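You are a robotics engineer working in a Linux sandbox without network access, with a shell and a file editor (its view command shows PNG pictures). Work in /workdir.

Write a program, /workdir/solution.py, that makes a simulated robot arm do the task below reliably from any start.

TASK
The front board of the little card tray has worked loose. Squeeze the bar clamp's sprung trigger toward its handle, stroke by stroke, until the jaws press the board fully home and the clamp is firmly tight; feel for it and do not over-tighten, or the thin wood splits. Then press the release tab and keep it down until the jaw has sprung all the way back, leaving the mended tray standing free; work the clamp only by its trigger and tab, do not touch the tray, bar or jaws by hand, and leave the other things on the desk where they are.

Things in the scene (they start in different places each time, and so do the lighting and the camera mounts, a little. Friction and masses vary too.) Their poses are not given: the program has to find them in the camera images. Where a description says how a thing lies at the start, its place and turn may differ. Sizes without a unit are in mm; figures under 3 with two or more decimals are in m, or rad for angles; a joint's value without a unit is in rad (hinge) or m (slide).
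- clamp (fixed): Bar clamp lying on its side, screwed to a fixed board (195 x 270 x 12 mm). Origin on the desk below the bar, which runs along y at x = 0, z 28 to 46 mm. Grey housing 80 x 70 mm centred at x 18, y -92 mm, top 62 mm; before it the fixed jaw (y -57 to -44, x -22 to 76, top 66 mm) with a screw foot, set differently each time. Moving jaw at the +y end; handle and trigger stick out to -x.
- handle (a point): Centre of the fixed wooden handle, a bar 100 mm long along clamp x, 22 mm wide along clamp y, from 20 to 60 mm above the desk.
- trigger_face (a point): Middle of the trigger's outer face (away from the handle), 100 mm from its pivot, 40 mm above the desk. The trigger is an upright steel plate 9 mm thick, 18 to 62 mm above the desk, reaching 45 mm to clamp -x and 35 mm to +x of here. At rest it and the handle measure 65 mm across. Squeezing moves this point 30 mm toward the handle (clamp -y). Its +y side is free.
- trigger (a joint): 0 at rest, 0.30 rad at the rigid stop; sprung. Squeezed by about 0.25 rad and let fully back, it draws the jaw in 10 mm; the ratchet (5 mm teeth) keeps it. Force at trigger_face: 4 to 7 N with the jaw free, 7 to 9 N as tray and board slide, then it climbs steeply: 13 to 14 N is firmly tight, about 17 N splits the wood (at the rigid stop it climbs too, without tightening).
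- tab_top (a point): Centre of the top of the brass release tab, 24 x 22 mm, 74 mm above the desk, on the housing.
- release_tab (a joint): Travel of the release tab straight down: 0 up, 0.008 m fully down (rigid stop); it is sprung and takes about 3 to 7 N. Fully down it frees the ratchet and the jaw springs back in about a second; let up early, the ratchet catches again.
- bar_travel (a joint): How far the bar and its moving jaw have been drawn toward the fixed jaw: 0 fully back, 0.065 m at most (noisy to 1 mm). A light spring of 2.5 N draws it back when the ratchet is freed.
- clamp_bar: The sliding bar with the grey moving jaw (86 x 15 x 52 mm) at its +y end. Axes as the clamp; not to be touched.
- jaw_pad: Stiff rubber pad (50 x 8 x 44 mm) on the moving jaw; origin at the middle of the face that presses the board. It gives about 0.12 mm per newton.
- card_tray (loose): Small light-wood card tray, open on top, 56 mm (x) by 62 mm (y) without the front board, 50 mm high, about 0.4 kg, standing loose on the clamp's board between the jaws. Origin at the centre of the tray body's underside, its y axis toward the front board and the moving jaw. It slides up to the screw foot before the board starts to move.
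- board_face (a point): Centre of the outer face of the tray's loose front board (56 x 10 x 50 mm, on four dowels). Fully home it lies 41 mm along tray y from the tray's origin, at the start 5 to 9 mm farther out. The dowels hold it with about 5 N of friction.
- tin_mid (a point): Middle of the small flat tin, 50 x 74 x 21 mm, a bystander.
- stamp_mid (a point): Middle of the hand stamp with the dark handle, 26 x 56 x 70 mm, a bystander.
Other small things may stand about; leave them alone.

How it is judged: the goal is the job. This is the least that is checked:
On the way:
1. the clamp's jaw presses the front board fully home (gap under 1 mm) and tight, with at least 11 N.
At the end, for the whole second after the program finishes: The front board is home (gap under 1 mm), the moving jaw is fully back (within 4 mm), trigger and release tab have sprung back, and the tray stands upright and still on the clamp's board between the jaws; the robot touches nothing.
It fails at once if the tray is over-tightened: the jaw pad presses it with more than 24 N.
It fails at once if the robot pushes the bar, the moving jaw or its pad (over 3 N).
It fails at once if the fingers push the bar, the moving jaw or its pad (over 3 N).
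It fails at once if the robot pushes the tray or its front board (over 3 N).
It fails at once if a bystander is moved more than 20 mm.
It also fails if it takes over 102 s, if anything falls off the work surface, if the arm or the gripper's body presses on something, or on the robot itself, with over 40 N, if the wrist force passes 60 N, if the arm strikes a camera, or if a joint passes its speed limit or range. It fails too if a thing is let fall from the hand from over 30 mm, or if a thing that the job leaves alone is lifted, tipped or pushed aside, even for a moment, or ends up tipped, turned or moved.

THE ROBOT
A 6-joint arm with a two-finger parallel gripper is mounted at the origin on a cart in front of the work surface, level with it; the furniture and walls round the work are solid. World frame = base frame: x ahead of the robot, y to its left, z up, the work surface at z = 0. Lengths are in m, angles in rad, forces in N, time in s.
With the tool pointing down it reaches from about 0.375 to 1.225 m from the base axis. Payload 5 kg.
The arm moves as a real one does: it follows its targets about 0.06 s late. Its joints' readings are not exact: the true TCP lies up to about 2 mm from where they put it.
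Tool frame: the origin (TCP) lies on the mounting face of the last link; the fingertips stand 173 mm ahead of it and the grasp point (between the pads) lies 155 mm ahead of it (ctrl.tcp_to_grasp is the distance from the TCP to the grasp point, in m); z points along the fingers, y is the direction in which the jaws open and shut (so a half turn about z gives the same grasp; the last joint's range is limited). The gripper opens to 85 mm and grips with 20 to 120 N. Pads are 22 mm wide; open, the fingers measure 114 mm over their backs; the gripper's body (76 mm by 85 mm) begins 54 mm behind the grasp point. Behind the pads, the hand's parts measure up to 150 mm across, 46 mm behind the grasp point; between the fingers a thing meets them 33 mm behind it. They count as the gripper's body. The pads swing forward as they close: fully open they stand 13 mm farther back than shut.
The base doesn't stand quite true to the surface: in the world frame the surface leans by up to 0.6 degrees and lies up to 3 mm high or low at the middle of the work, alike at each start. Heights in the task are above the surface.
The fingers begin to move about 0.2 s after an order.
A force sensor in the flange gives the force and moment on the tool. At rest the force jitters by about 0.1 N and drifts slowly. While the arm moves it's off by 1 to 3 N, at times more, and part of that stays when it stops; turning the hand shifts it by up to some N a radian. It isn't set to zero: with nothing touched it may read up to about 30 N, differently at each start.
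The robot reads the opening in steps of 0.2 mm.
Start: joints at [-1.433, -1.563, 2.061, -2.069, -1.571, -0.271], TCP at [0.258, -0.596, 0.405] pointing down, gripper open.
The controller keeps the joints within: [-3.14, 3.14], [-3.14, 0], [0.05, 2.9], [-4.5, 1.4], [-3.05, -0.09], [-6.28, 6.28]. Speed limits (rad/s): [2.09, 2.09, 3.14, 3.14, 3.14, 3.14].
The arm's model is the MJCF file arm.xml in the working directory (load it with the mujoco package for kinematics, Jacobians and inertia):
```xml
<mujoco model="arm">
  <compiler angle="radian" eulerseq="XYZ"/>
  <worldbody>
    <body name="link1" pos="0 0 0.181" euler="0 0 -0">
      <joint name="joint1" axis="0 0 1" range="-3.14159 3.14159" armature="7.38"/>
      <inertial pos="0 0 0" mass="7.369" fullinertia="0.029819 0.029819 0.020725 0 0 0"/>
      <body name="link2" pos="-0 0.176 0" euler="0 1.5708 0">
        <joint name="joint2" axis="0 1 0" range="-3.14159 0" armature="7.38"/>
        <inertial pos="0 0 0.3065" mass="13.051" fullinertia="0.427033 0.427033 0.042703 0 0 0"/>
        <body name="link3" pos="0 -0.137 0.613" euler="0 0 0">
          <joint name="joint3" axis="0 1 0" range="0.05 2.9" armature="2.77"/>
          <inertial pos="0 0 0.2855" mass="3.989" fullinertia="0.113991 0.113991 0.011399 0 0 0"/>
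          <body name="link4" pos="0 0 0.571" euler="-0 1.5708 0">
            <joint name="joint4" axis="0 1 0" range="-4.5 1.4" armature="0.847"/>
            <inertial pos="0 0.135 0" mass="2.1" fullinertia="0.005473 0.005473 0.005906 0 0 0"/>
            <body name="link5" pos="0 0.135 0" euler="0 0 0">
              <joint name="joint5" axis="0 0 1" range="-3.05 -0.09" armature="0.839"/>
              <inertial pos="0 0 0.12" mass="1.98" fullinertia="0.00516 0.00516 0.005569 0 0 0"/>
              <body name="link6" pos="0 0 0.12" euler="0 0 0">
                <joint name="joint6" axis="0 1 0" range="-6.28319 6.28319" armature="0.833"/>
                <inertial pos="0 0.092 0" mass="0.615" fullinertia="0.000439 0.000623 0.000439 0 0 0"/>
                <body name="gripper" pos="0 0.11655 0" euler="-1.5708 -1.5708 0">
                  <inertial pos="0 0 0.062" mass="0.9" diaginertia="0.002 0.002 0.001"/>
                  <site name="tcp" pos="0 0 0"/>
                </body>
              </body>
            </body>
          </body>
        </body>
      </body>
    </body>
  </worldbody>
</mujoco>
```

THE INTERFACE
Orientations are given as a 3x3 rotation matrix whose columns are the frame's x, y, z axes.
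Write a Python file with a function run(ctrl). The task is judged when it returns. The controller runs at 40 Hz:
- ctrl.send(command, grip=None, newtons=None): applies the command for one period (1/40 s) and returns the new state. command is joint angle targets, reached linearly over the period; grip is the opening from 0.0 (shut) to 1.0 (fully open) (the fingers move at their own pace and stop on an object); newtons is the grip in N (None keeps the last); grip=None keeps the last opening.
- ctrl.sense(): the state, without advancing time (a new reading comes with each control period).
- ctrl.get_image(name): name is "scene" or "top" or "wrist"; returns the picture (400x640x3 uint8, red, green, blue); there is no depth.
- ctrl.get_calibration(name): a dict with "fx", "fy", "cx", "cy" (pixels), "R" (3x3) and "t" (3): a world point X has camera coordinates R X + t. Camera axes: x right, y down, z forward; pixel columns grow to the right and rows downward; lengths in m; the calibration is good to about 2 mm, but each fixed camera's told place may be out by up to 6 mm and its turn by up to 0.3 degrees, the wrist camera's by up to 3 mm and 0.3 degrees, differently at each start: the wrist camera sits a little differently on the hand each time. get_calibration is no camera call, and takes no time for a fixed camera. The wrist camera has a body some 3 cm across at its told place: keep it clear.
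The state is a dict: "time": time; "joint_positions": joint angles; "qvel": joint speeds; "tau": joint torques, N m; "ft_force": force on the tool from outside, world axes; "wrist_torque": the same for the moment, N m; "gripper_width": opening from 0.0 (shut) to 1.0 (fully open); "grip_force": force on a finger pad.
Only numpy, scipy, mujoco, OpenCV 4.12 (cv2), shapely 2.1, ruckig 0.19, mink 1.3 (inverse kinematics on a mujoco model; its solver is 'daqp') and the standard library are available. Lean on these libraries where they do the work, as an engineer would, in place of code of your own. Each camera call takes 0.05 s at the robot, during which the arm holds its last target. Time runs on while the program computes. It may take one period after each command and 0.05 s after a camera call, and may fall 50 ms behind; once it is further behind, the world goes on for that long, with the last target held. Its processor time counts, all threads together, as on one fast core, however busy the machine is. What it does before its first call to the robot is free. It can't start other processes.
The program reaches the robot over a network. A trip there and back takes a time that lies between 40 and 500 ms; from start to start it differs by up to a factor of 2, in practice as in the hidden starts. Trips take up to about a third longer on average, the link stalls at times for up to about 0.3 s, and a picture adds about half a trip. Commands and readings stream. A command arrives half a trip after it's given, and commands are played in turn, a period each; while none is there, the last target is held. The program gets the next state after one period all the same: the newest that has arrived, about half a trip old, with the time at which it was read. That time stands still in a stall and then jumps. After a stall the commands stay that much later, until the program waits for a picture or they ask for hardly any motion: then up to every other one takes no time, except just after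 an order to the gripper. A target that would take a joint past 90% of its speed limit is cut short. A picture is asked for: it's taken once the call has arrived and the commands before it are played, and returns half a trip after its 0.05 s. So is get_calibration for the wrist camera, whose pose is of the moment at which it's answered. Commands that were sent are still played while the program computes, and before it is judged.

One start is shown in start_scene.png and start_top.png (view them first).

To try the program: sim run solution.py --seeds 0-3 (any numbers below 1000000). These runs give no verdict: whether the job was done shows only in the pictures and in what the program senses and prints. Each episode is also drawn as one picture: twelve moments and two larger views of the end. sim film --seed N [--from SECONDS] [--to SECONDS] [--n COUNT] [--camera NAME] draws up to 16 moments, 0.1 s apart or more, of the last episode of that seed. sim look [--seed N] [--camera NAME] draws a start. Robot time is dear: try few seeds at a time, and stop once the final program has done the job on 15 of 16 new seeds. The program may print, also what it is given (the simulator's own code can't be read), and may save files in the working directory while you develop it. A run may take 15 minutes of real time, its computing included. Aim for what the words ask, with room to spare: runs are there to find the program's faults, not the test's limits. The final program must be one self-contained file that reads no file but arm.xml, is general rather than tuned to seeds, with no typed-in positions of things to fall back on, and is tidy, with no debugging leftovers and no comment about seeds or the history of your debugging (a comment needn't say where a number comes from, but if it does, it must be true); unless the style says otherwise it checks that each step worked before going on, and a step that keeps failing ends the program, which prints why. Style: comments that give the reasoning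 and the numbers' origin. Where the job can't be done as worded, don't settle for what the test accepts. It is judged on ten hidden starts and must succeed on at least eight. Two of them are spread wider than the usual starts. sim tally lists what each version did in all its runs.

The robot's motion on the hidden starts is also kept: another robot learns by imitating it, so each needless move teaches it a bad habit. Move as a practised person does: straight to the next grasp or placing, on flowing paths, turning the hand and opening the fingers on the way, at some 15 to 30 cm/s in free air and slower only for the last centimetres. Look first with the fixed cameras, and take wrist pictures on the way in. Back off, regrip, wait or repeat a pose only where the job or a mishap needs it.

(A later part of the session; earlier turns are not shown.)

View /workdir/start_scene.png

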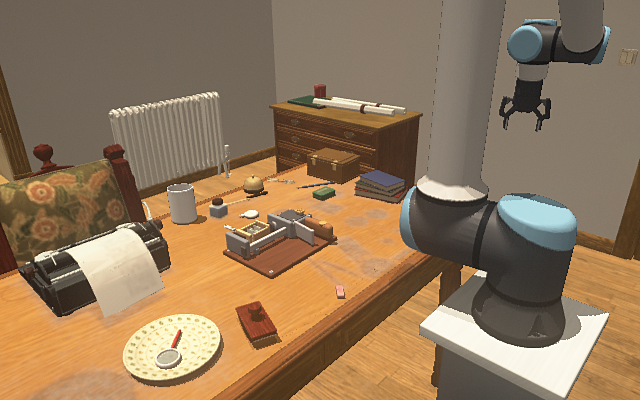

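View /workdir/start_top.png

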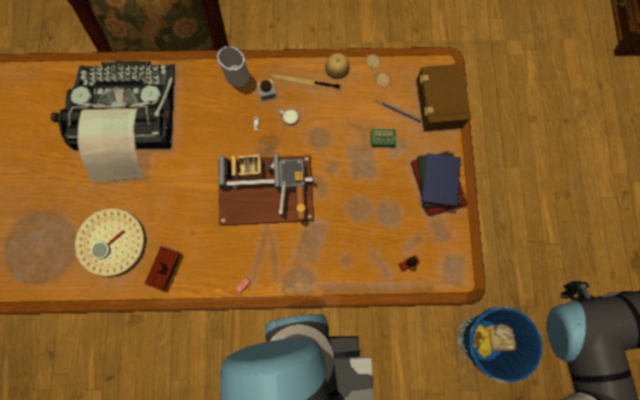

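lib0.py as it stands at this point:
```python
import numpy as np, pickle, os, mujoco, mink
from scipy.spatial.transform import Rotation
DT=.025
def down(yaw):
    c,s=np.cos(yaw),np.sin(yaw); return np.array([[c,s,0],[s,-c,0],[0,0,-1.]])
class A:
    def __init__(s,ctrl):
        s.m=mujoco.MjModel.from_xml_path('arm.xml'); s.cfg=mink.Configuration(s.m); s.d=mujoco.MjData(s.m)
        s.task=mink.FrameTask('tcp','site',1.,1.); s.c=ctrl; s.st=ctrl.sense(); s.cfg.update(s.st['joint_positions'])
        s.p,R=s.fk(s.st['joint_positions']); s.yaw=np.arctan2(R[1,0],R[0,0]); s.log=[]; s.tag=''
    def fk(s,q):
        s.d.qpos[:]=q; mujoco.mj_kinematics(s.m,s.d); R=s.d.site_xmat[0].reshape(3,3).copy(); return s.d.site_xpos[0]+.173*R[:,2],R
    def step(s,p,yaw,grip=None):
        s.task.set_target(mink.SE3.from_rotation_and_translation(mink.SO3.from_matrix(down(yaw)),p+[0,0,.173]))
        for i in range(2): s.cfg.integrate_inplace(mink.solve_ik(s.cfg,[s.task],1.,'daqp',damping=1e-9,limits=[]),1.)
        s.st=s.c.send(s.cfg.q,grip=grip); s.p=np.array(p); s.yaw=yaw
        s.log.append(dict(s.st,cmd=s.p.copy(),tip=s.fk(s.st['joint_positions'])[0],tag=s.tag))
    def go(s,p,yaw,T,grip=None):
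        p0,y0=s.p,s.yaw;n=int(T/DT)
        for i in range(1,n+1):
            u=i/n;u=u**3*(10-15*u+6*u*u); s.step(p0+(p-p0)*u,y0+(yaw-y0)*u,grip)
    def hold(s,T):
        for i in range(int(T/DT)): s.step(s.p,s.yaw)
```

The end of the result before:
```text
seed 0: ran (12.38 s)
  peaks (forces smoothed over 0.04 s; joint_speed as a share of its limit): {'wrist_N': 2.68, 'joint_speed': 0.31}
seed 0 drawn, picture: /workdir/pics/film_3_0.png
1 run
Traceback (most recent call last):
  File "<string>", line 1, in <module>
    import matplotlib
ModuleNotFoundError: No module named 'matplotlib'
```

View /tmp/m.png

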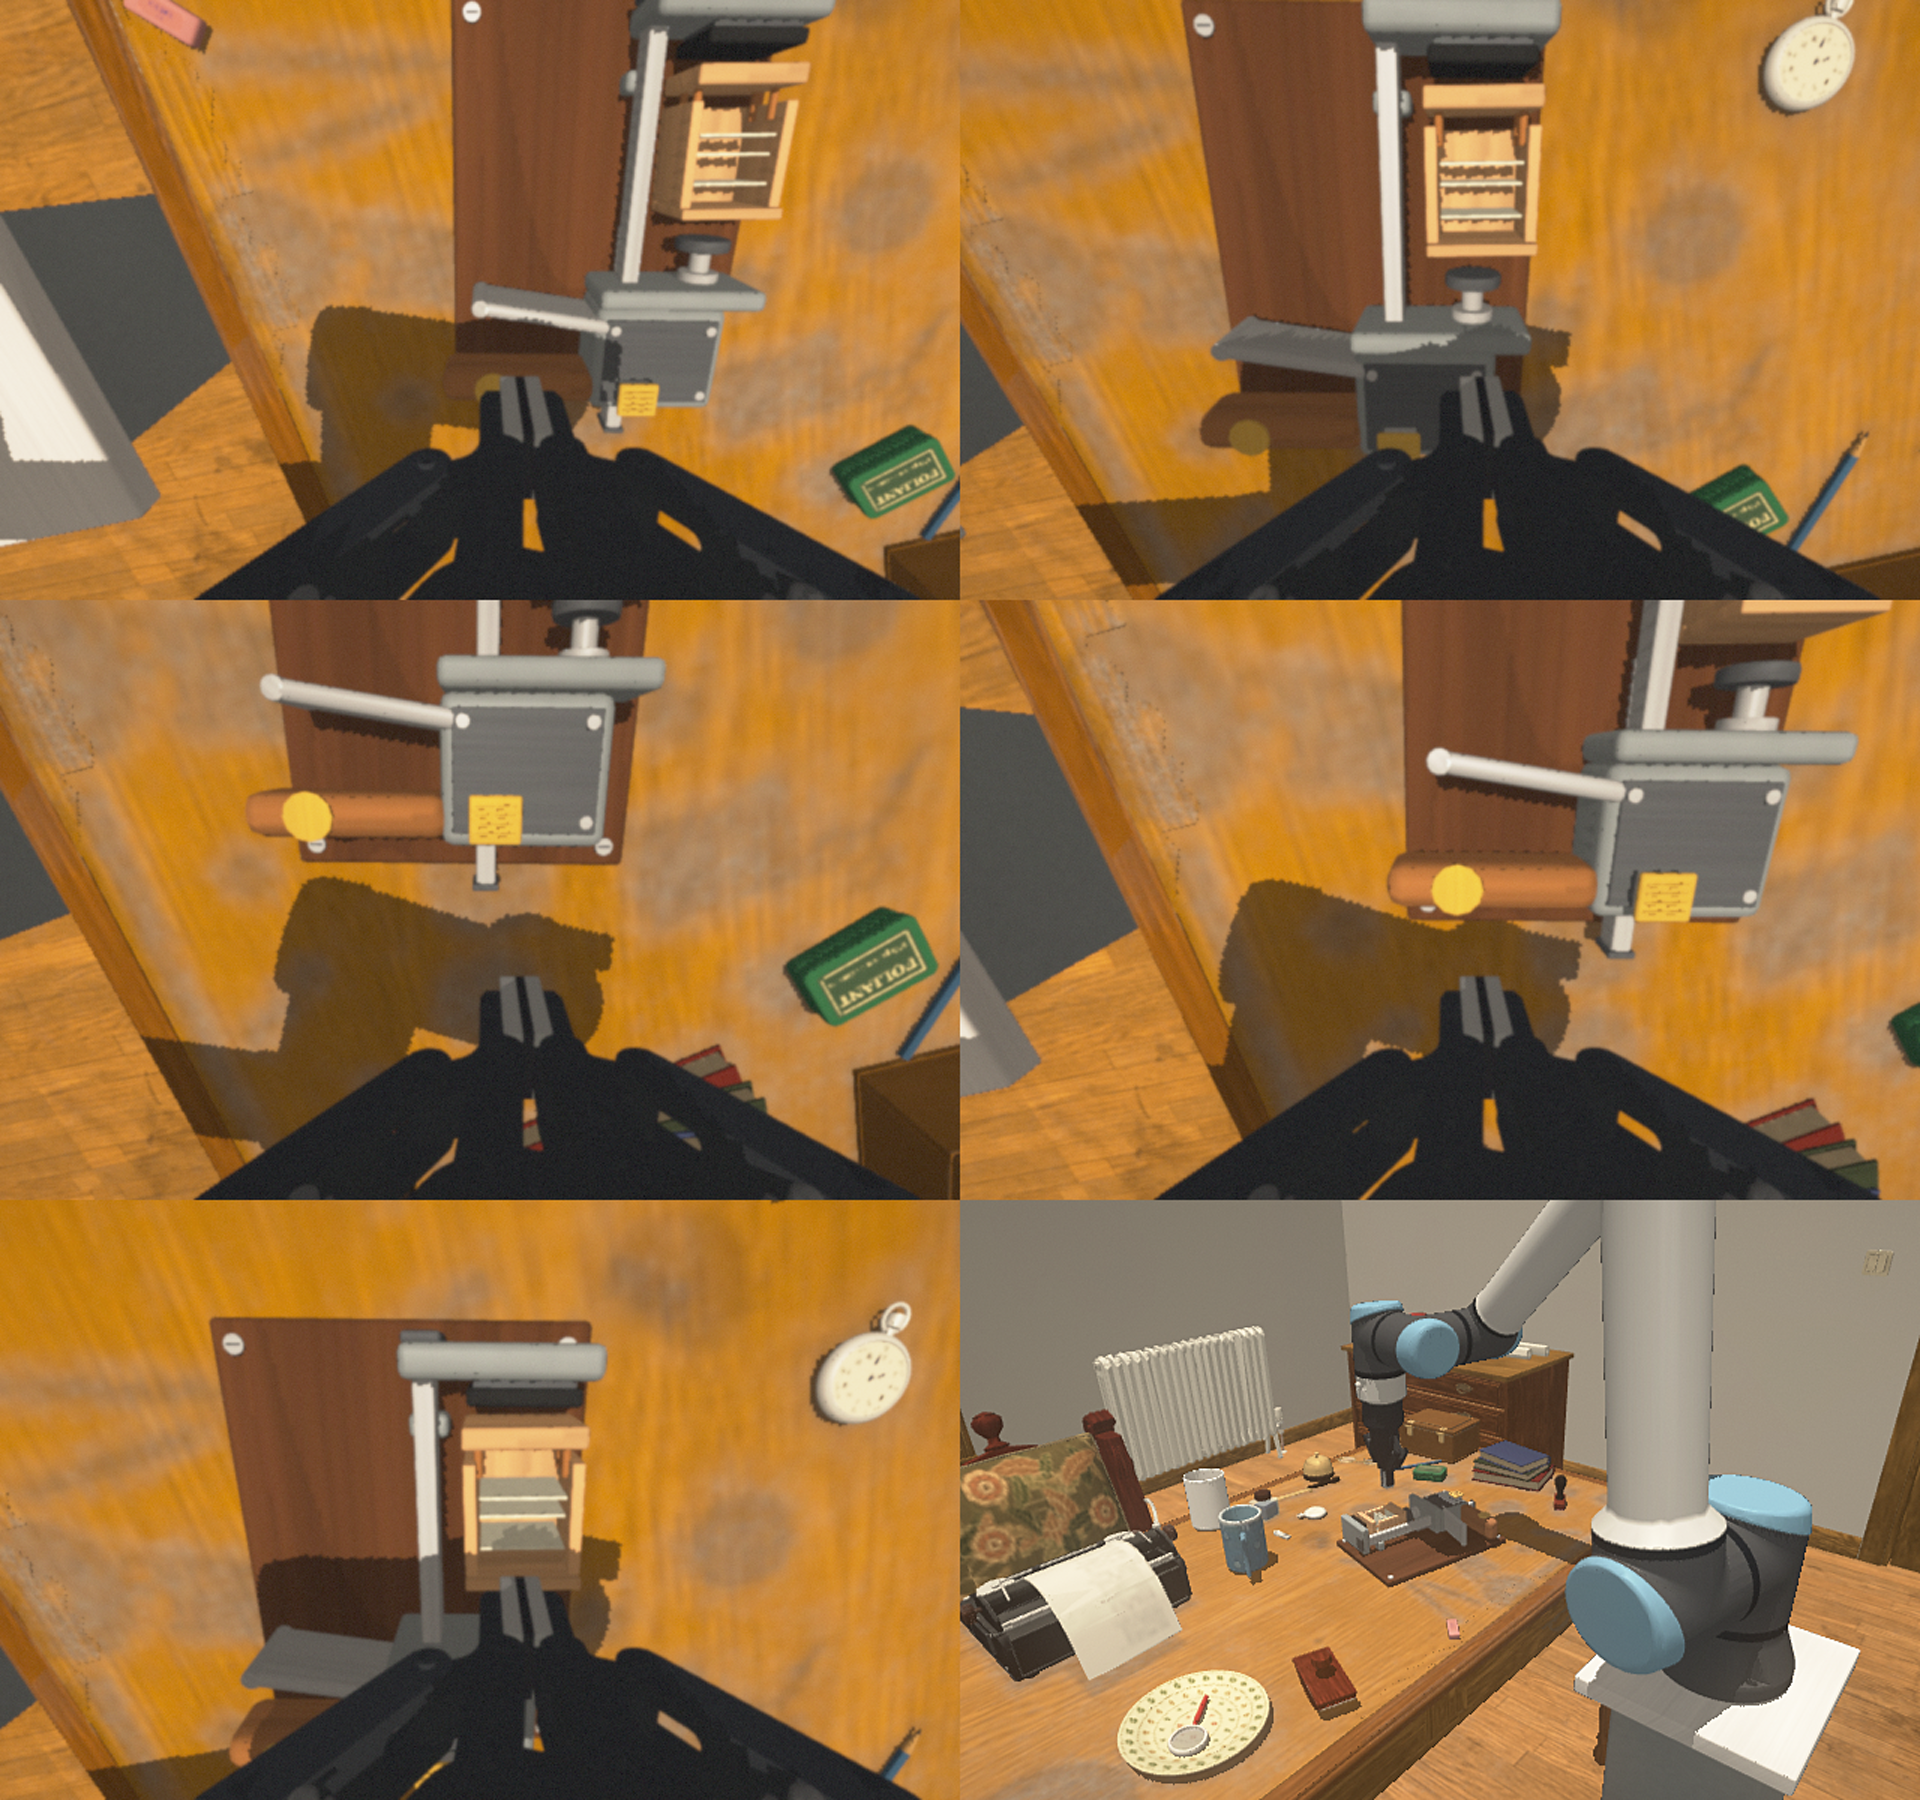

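```bash
cd /workdir; cat > /tmp/b.py <<'E'
import pickle,cv2,numpy as np
from scipy.optimize import least_squares
from scipy.spatial.transform import Rotation as Ro
np.set_printoptions(precision=4,suppress=True)
o,l,s,t=pickle.load(open('data/p1.pkl','rb'))
def P(c): return np.array([[c['fx'],0,c['cx']],[0,c['fy'],c['cy']],[0,0,1]])@np.c_[c['R'],c['t']]
off=[(0,0),(960,0),(0,600),(960,600),(0,1200)]
F={'tab':{0:(638,399.5),2:(496,820),3:(1666,897)},'disc':{1:(1249,437),2:(307,817),3:(1457,890)},
'scr_nw':{0:(471.5,11),1:(1203.5,25),4:(233,1344)},'tend':{0:(480,309),2:(271,687),3:(1438,762)},
'h_nw':{0:(616,331),1:(1372,376),2:(462,721),3:(1635,795)},'h_ne':{0:(711,332),2:(594,722),3:(1773,797)},'h_se':{0:(702,395),2:(586,823),3:(1749,897)},
'b_nw':{4:(211,1318),1:(1183,1)}}
yaw=-.237;Rz=Ro.from_euler('z',yaw).as_matrix(); O=np.array([.584,.0075,0])+Rz@[.022,.005,0]
for k,v in F.items():
    def r(X):
        e=[]
        for i,uv in v.items():
            p=P(o[i][1])@np.r_[X,1]; e+=list(p[:2]/p[2]-((np.array(uv)-off[i]+.5)/1.5-.5))
        return e
    S=least_squares(r,O); print(k,1000*Rz.T@(S.x-O),np.abs(S.fun).max())
def rect(i,z):
    A=np.array([[.00025,0,-.14],[0,-.00025,.15],[0,0,z]]);A=Rz@A;A[:,2]+=O
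    im=cv2.warpPerspective(o[i][0],P(o[i][1])@np.vstack([A,[0,0,1]]),(960,1280),flags=cv2.WARP_INVERSE_MAP|cv2.INTER_CUBIC)
    return im
cv2.imwrite('/tmp/m.png',np.hstack([rect(2,.062),rect(4,.062)])[:,:,::-1])
cv2.imwrite('/tmp/m2.png',np.hstack([rect(2,.012),rect(4,.012)])[:,:,::-1])
for e in l[::8]: print(round(e['time'],2),e['ft_force'].round(2),e['wrist_torque'].round(3),(1000*(e['tip']-e['cmd'])).round(1))
E
python /tmp/b.py
```

View /tmp/m.png

View /tmp/m2.png

```text
tab [  -6.2019 -107.6183   68.4416] 0.6470383857025013
disc [ -95.7792 -107.4977   56.8955] 0.8521459756905472
scr_nw [-108.9413  115.6119   10.1318] 0.7278553871817213
tend [-103.7518  -52.0711   58.2957] 0.7238764370349386
h_nw [-21.3391 -65.6509  59.4604] 0.49741067294206687
h_ne [ 36.7223 -66.3735  59.3024] 0.7316483269166838
h_se [  37.0186 -110.6238   58.2654] 0.8078041642951916
b_nw [-120.9077  128.474     4.3254] 0.4130071527932273
0.0 [ 2.81  4.99 -8.33] [ 0.159 -0.017  0.045] [-0. -0.  0.]
0.16 [ 2.58  5.1  -8.46] [ 0.158 -0.005  0.051] [-0.6 -1.4  0.2]
0.36 [ 2.09  4.81 -8.02] [ 0.115 -0.005  0.038] [-3.  -6.9  0.8]
0.57 [ 2.25  5.22 -9.76] [0.118 0.031 0.042] [ -7.6 -17.7   1.9]
0.77 [-0.19  4.29 -6.96] [0.108 0.044 0.049] [-12.8 -29.5   3. ]
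0.97 [-0.46  3.7  -9.61] [0.097 0.05  0.037] [-18.  -41.8   4.4]
1.17 [ 0.44  4.34 -9.3 ] [0.092 0.115 0.056] [-22.7 -52.8   5.6]
1.35 [ -2.26   5.67 -10.8 ] [0.057 0.132 0.043] [-28.3 -65.9   7. ]
1.57 [-4.22  3.78 -8.34] [0.045 0.168 0.055] [-29.  -67.6   7.2]
1.77 [-4.87  5.23 -9.89] [-0.007  0.173  0.048] [-30.1 -70.1   7.5]
1.97 [-3.46 -0.5  -8.9 ] [-0.041  0.175  0.059] [-29.6 -69.    7.3]
2.16 [-6.99 -0.3  -9.4 ] [-0.085  0.164  0.046] [-28.7 -66.8   7.1]
2.37 [-6.93 -2.27 -9.3 ] [-0.131  0.162  0.064] [-24.3 -56.4   6. ]
2.57 [-5.33 -4.29 -7.63] [-0.157  0.123  0.058] [-19.9 -46.1   4.9]
2.77 [ -3.51  -2.73 -10.17] [-0.161  0.098  0.085] [-14.8 -34.3   3.6]
2.97 [-3.99 -5.15 -7.51] [-0.198  0.048  0.084] [ -9.5 -22.1   2.4]
3.16 [-4.74 -6.65 -9.3 ] [-0.243  0.07   0.075] [ -5.1 -11.7   1.2]
3.37 [-4.48 -7.72 -8.5 ] [-0.253  0.076  0.097] [-1.4 -3.2  0.3]
3.57 [-4.55 -7.04 -8.42] [-0.265  0.066  0.096] [-0.  -0.1  0. ]
4.12 [-4.52 -7.01 -8.63] [-0.277  0.083  0.075] [-1.9  0.2  0.5]
4.33 [-5.84 -6.63 -8.64] [-0.257  0.197  0.096] [-21.    2.4   5.2]
4.53 [-4.88 -5.57 -8.6 ] [-0.271  0.247  0.102] [-40.5   4.7  10.2]
4.72 [-3.84 -6.91 -8.49] [-0.267  0.05   0.077] [-37.1   4.2   9.4]
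4.92 [-2.78 -6.57 -8.15] [-0.27  -0.076  0.071] [-14.4   1.6   3.5]
5.11 [-4.31 -7.24 -8.86] [-0.284 -0.022  0.091] [-0.6 -0.   0.1]
5.71 [-4.42 -7.16 -8.26] [-0.287  0.073  0.078] [1.  1.9 0.2]
5.9 [-3.6  -6.95 -7.68] [-0.151 -0.009  0.099] [10.6 21.2  1.8]
6.1 [-3.01 -4.9  -7.81] [-0.151  0.002  0.076] [20.2 40.4  3.4]
6.31 [-5.73 -8.11 -8.62] [-0.292  0.081  0.079] [17.5 35.   2.9]
6.51 [-6.64 -8.38 -9.1 ] [-0.398  0.117  0.073] [ 6.6 13.2  1.1]
6.69 [-3.41 -6.81 -8.31] [-0.331  0.11   0.079] [0.3 0.6 0. ]
7.25 [-4.2  -6.28 -8.8 ] [-0.263  0.079  0.08 ] [ 1.3 -0.8  0.3]
7.45 [-3.34 -6.63 -8.57] [-0.331 -0.02   0.078] [14.7 -9.2  3.7]
7.65 [-4.09 -7.85 -8.56] [-0.33  -0.025  0.085] [ 28.3 -17.7   7.1]
7.85 [-2.99 -6.71 -7.9 ] [-0.272  0.067  0.07 ] [ 26.1 -16.3   6.5]
8.05 [-4.58 -5.77 -9.44] [-0.218  0.151  0.069] [10.3 -6.4  2.5]
8.25 [-4.5  -7.29 -8.16] [-0.251  0.13   0.081] [ 0.2 -0.1  0. ]
8.81 [-4.2  -7.28 -8.02] [-0.293  0.077  0.088] [-1.2 -1.   0. ]
9.02 [-5.22 -7.89 -7.93] [-0.364  0.192  0.081] [-14.5 -11.9  -0. ]
9.21 [-6.07 -8.97 -9.57] [-0.356  0.173  0.084] [-35.1 -29.   -0. ]
9.41 [-5.56 -7.61 -6.31] [-0.32   0.136  0.077] [-45.6 -37.7   0. ]
9.62 [-2.79 -8.66 -6.94] [-0.49   0.16   0.068] [-39.3 -32.6   0.1]
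9.82 [-2.84 -6.24 -9.23] [-0.188 -0.04   0.085] [-22.6 -18.7   0. ]
10.0 [-3.68 -5.7  -9.23] [-0.208 -0.037  0.081] [-5.  -4.2  0.1]
```

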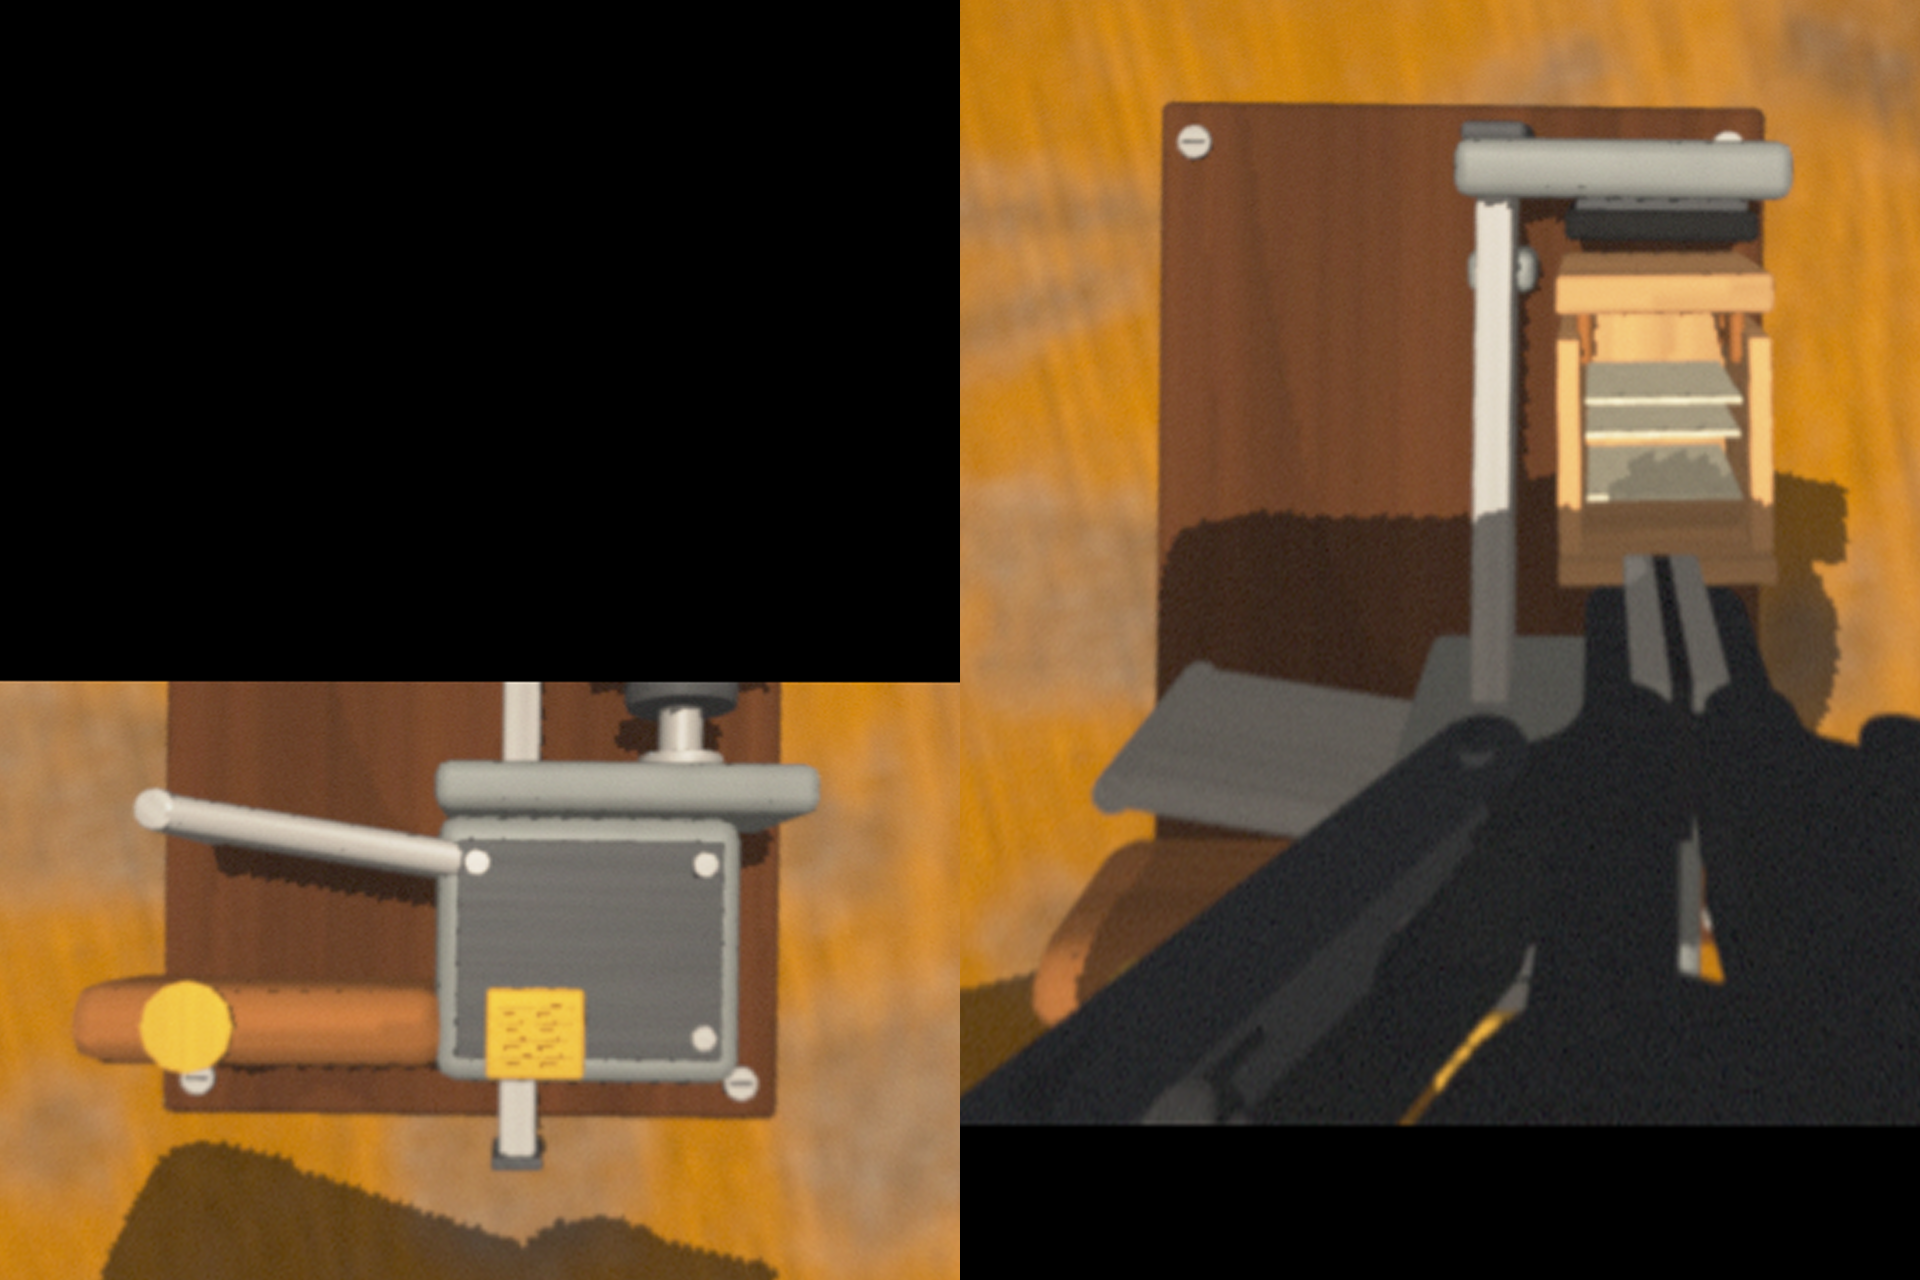

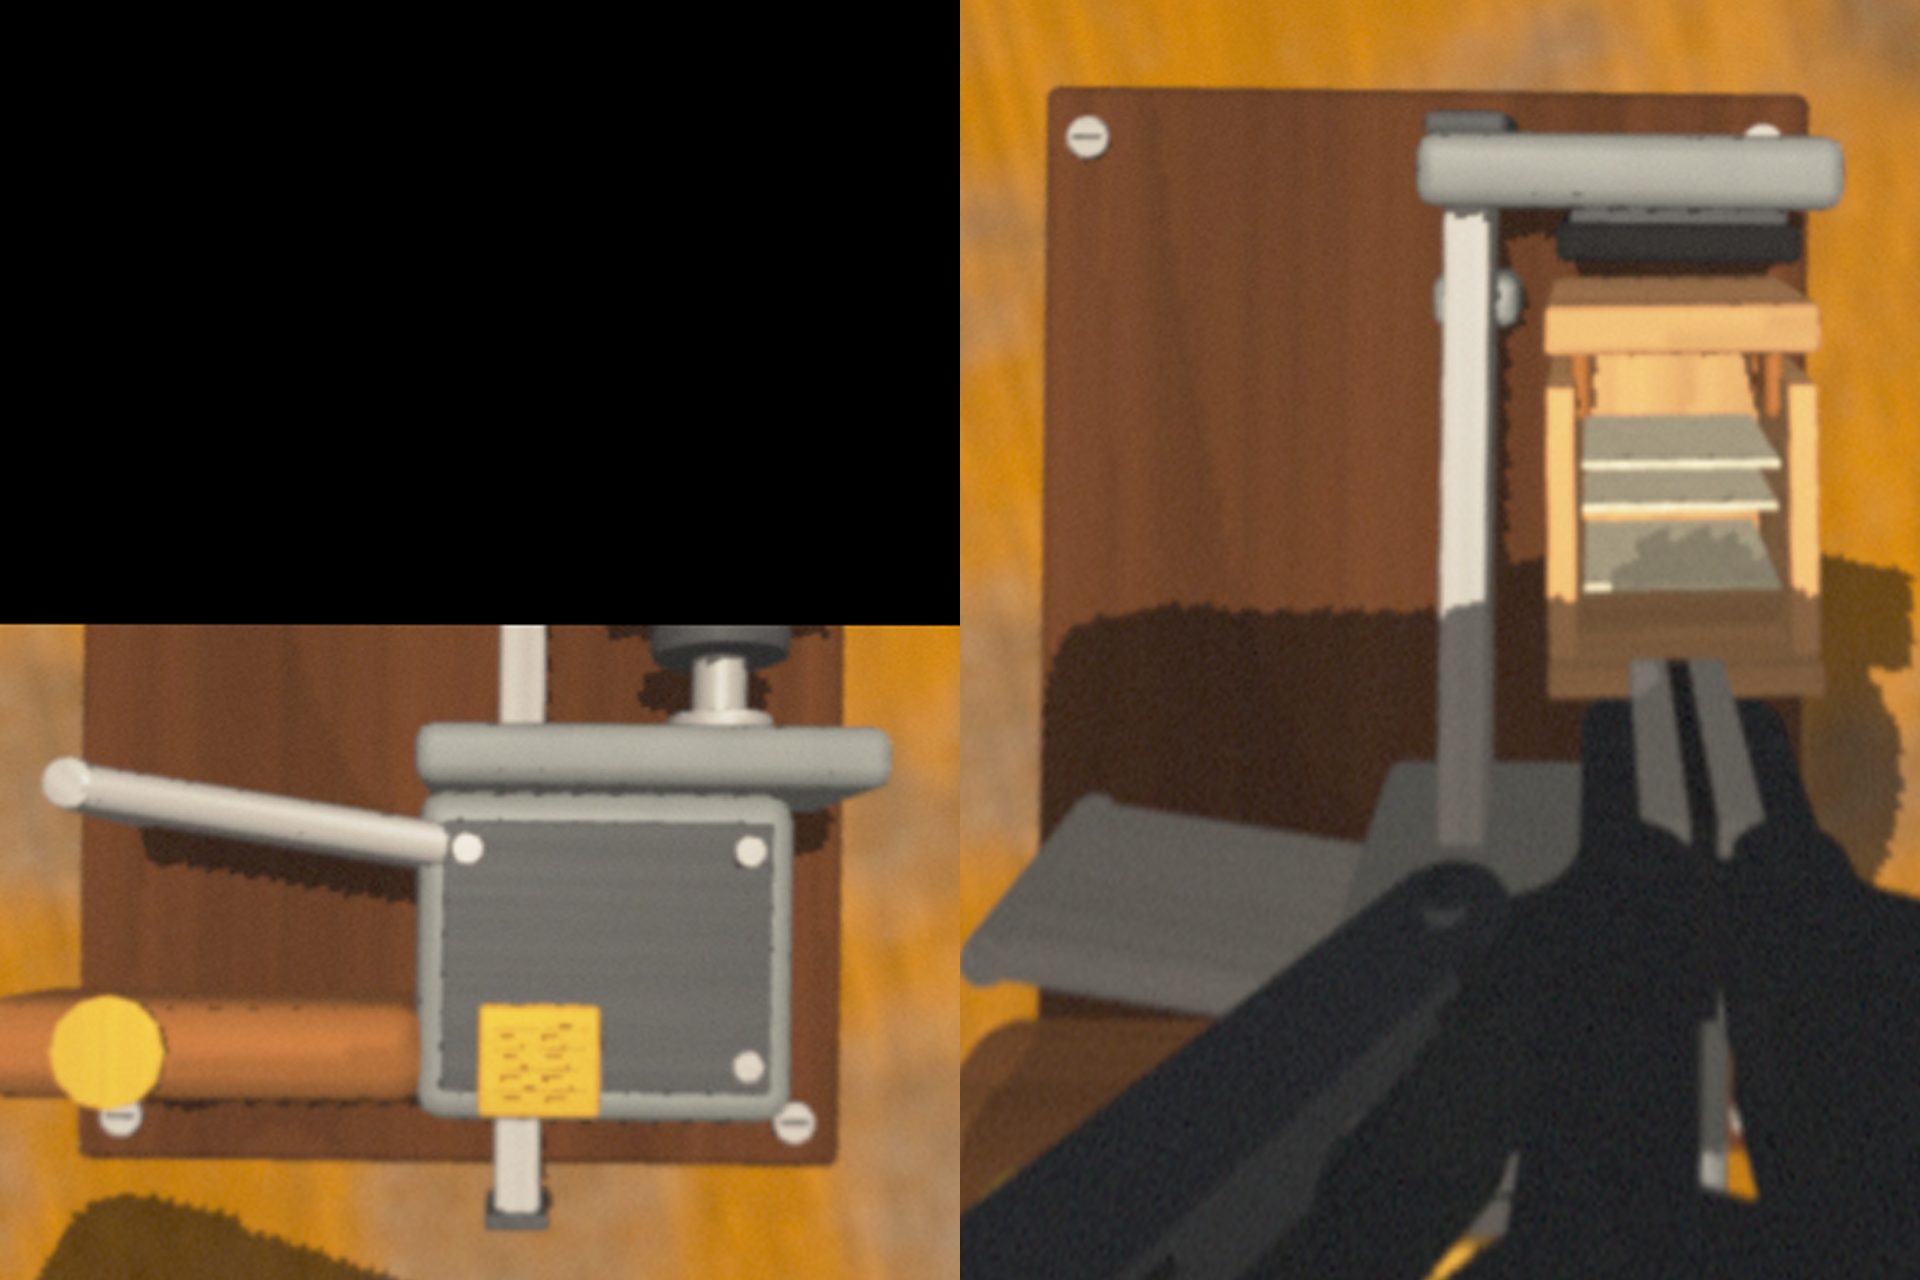

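```bash
cd /workdir; sed -e 's/return np.array(\[\[c,s,0\],\[s,-c,0\],\[0,0,-1.\]\])/return np.array([[c,s,0],[s,-c,0],[0,0,-1.]])@Rotation.from_euler("y",-.06).as_matrix()/' -e 's/p+\[0,0,.173\]/p-.173*down(yaw)[:,2]/' lib0.py > probe2.py; cat >> probe2.py <<'E'
def run(ctrl):
    a=A(ctrl); R0=Rotation.from_euler('z',-.237).as_matrix(); o=np.array([.584,.0075,0])+R0@[.022,.005,0]
    yaw=-.249; Rz=Rotation.from_euler('z',yaw).as_matrix(); o=o+Rz@[-.0093,.004,-.002]
    hy=yaw+np.pi/2+.18; H=down(hy); pics=[]
    corner=Rotation.from_euler('z',yaw+.18).as_matrix()@[-.007,-.011,0]
    def at(th):
        b=th-.15
        return o+Rz@(np.array([.044,-.078,.042])+Rotation.from_euler('z',b).as_matrix()@[-.1,.0045,0])-corner
    def pic(): a.hold(.15); pics.append((ctrl.get_image('wrist'),ctrl.get_image('scene'),ctrl.sense()))
    a.go(o+Rz@[-.045,-.05,.2],hy,3.,grip=0.); pic()
    a.go(at(-.09),hy,1.5); a.hold(.6)
    def F(): 
        return np.linalg.norm((a.st['wrist_torque']-M0)[:2])/.173
    M0=np.mean([e['wrist_torque'] for e in a.log[-8:]],0)
    th=-.09; done=False
    for k in range(6):
        a.tag=f'in{k}'
        while th<.27:
            v=.2 if k<3 else .08
            if F()>10: v=.015
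            if F()>13.3: done=True;break
            th+=v*DT; a.step(at(th),hy); a.log[-1]['th']=th
        a.tag=f'hold{k}'; a.hold(.5); print(k,th,F(),a.st['ft_force'])
        if done: pic()
        a.tag=f'out{k}'
        while th>-.05:
            th-=.3*DT; a.step(at(th),hy)
        a.tag=f'rest{k}';a.hold(.4)
        if k>=2: pic()
        if done: break
    a.tag='up'; a.go(a.p+[0,0,.055],hy,.8); tab=o+Rz@[.0044,-.112,.085]; a.go(tab,hy,1); a.hold(.5); f0=a.st['ft_force'][2]
    a.tag='tab'
    while a.st['ft_force'][2]-f0<9 and a.p[2]>.058: a.step(a.p-[0,0,.005*DT],hy)
    a.tag='tabhold'; a.hold(.3);pic();a.hold(1.);pic(); a.tag='leave'
    a.go(a.p+[0,0,.04],hy,.6); a.go(o+Rz@[.03,-.02,.15],hy,1); pic()
    pickle.dump((pics,a.log,o,Rz,H),open('data/p2.pkl','wb'))
E
sim run probe2.py --seeds 0
cat > plot.py <<'E'
import cv2,numpy as np
def plot(series,fn=None,W=1800,H=600,title=''):
    im=np.full((H,W,3),255,np.uint8)
    xs=np.concatenate([s[0] for s in series]);ys=np.concatenate([s[1] for s in series])
    x0,x1,y0,y1=xs.min(),xs.max(),ys.min(),ys.max()
    f=lambda x,y:np.c_[50+(np.asarray(x)-x0)/(x1-x0)*(W-60),H-25-(np.asarray(y)-y0)/(y1-y0)*(H-40)].astype(np.int32)
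    def ticks(a,b,n):
        r=(b-a)/n;m=10**np.floor(np.log10(r));st=min(k*m for k in(1,2,5,10) if k*m>=r);return np.arange(np.ceil(a/st)*st,b,st)
    for x in ticks(x0,x1,W/60): p=f([x],[y0])[0];cv2.line(im,(p[0],0),(p[0],H-20),(225,)*3);cv2.putText(im,f'{x:.4g}',(p[0]-10,H-5),0,.45,(0,0,0))
    for y in ticks(y0,y1,H/30): p=f([x0],[y])[0];cv2.line(im,(45,p[1]),(W,p[1]),(225,)*3);cv2.putText(im,f'{y:.4g}',(2,p[1]+4),0,.45,(0,0,0))
    C=[(200,0,0),(0,150,0),(0,0,220),(0,160,200),(180,0,180),(0,0,0),(150,150,0),(120,120,120)]
    for i,s in enumerate(series): cv2.polylines(im,[f(s[0],s[1])],False,C[i%8],1,cv2.LINE_AA)
    cv2.putText(im,title,(60,20),0,.6,(0,0,0))
    if fn: cv2.imwrite(fn,im)
    return im
E
cat > /tmp/c.py <<'E'
import sys;sys.path.insert(0,'.')
from plot import *
import pickle
pics,l,o,Rz,H=pickle.load(open('data/p2.pkl','rb'))
i0=[e['tag'] for e in l].index('in0')
g=lambda k:np.array([e[k] for e in l])
t=g('time');F=g('ft_force');M=g('wrist_torque');F=(F-F[i0-8:i0].mean(0))@H;M=(M-M[i0-8:i0].mean(0))@H
P=(g('tip')-o)@Rz*1000;s=slice(i0,None)
a=plot([(t[s],F[s,0]),(t[s],M[s,1]/.173),(t[s],F[s,1]),(t[s],-M[s,0]/.173),(t[s],F[s,2]),(t[s],M[s,2]*100)])
tg=g('tag')
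b=plot([(-P[m,1],M[m,1]/.173) for m in [np.array([x[-1:]==str(k) for x in tg]) for k in range(6)] if m.any()])
m=(tg=='tab')|(tg=='tabhold')
c=plot([(-P[m,2],-F[m,2])],H=400)
cv2.imwrite('/tmp/m.png',np.vstack([a,b,c]))
ims=[p[0] for p in pics]; ims+=[ims[0]*0]*(-len(ims)%3)
cv2.imwrite('/tmp/m2.png',np.vstack([np.hstack(ims[i:i+3]) for i in range(0,len(ims),3)])[:,:,::-1])
E
python /tmp/c.py
```

View /tmp/m.png

View /tmp/m2.png

```text
seed 0: ran (24.05 s, 0.05 s of it while the program computed)
  peaks (forces smoothed over 0.04 s; joint_speed as a share of its limit): {'wrist_N': 40.28, 'joint_speed': 0.39}
  printed:
    0 0.17612499999999984 13.712260854070399 [  2.90904603  -2.33543527 -11.48989795]
seed 0 drawn, picture: /workdir/pics/film_4_0.png
1 run
```

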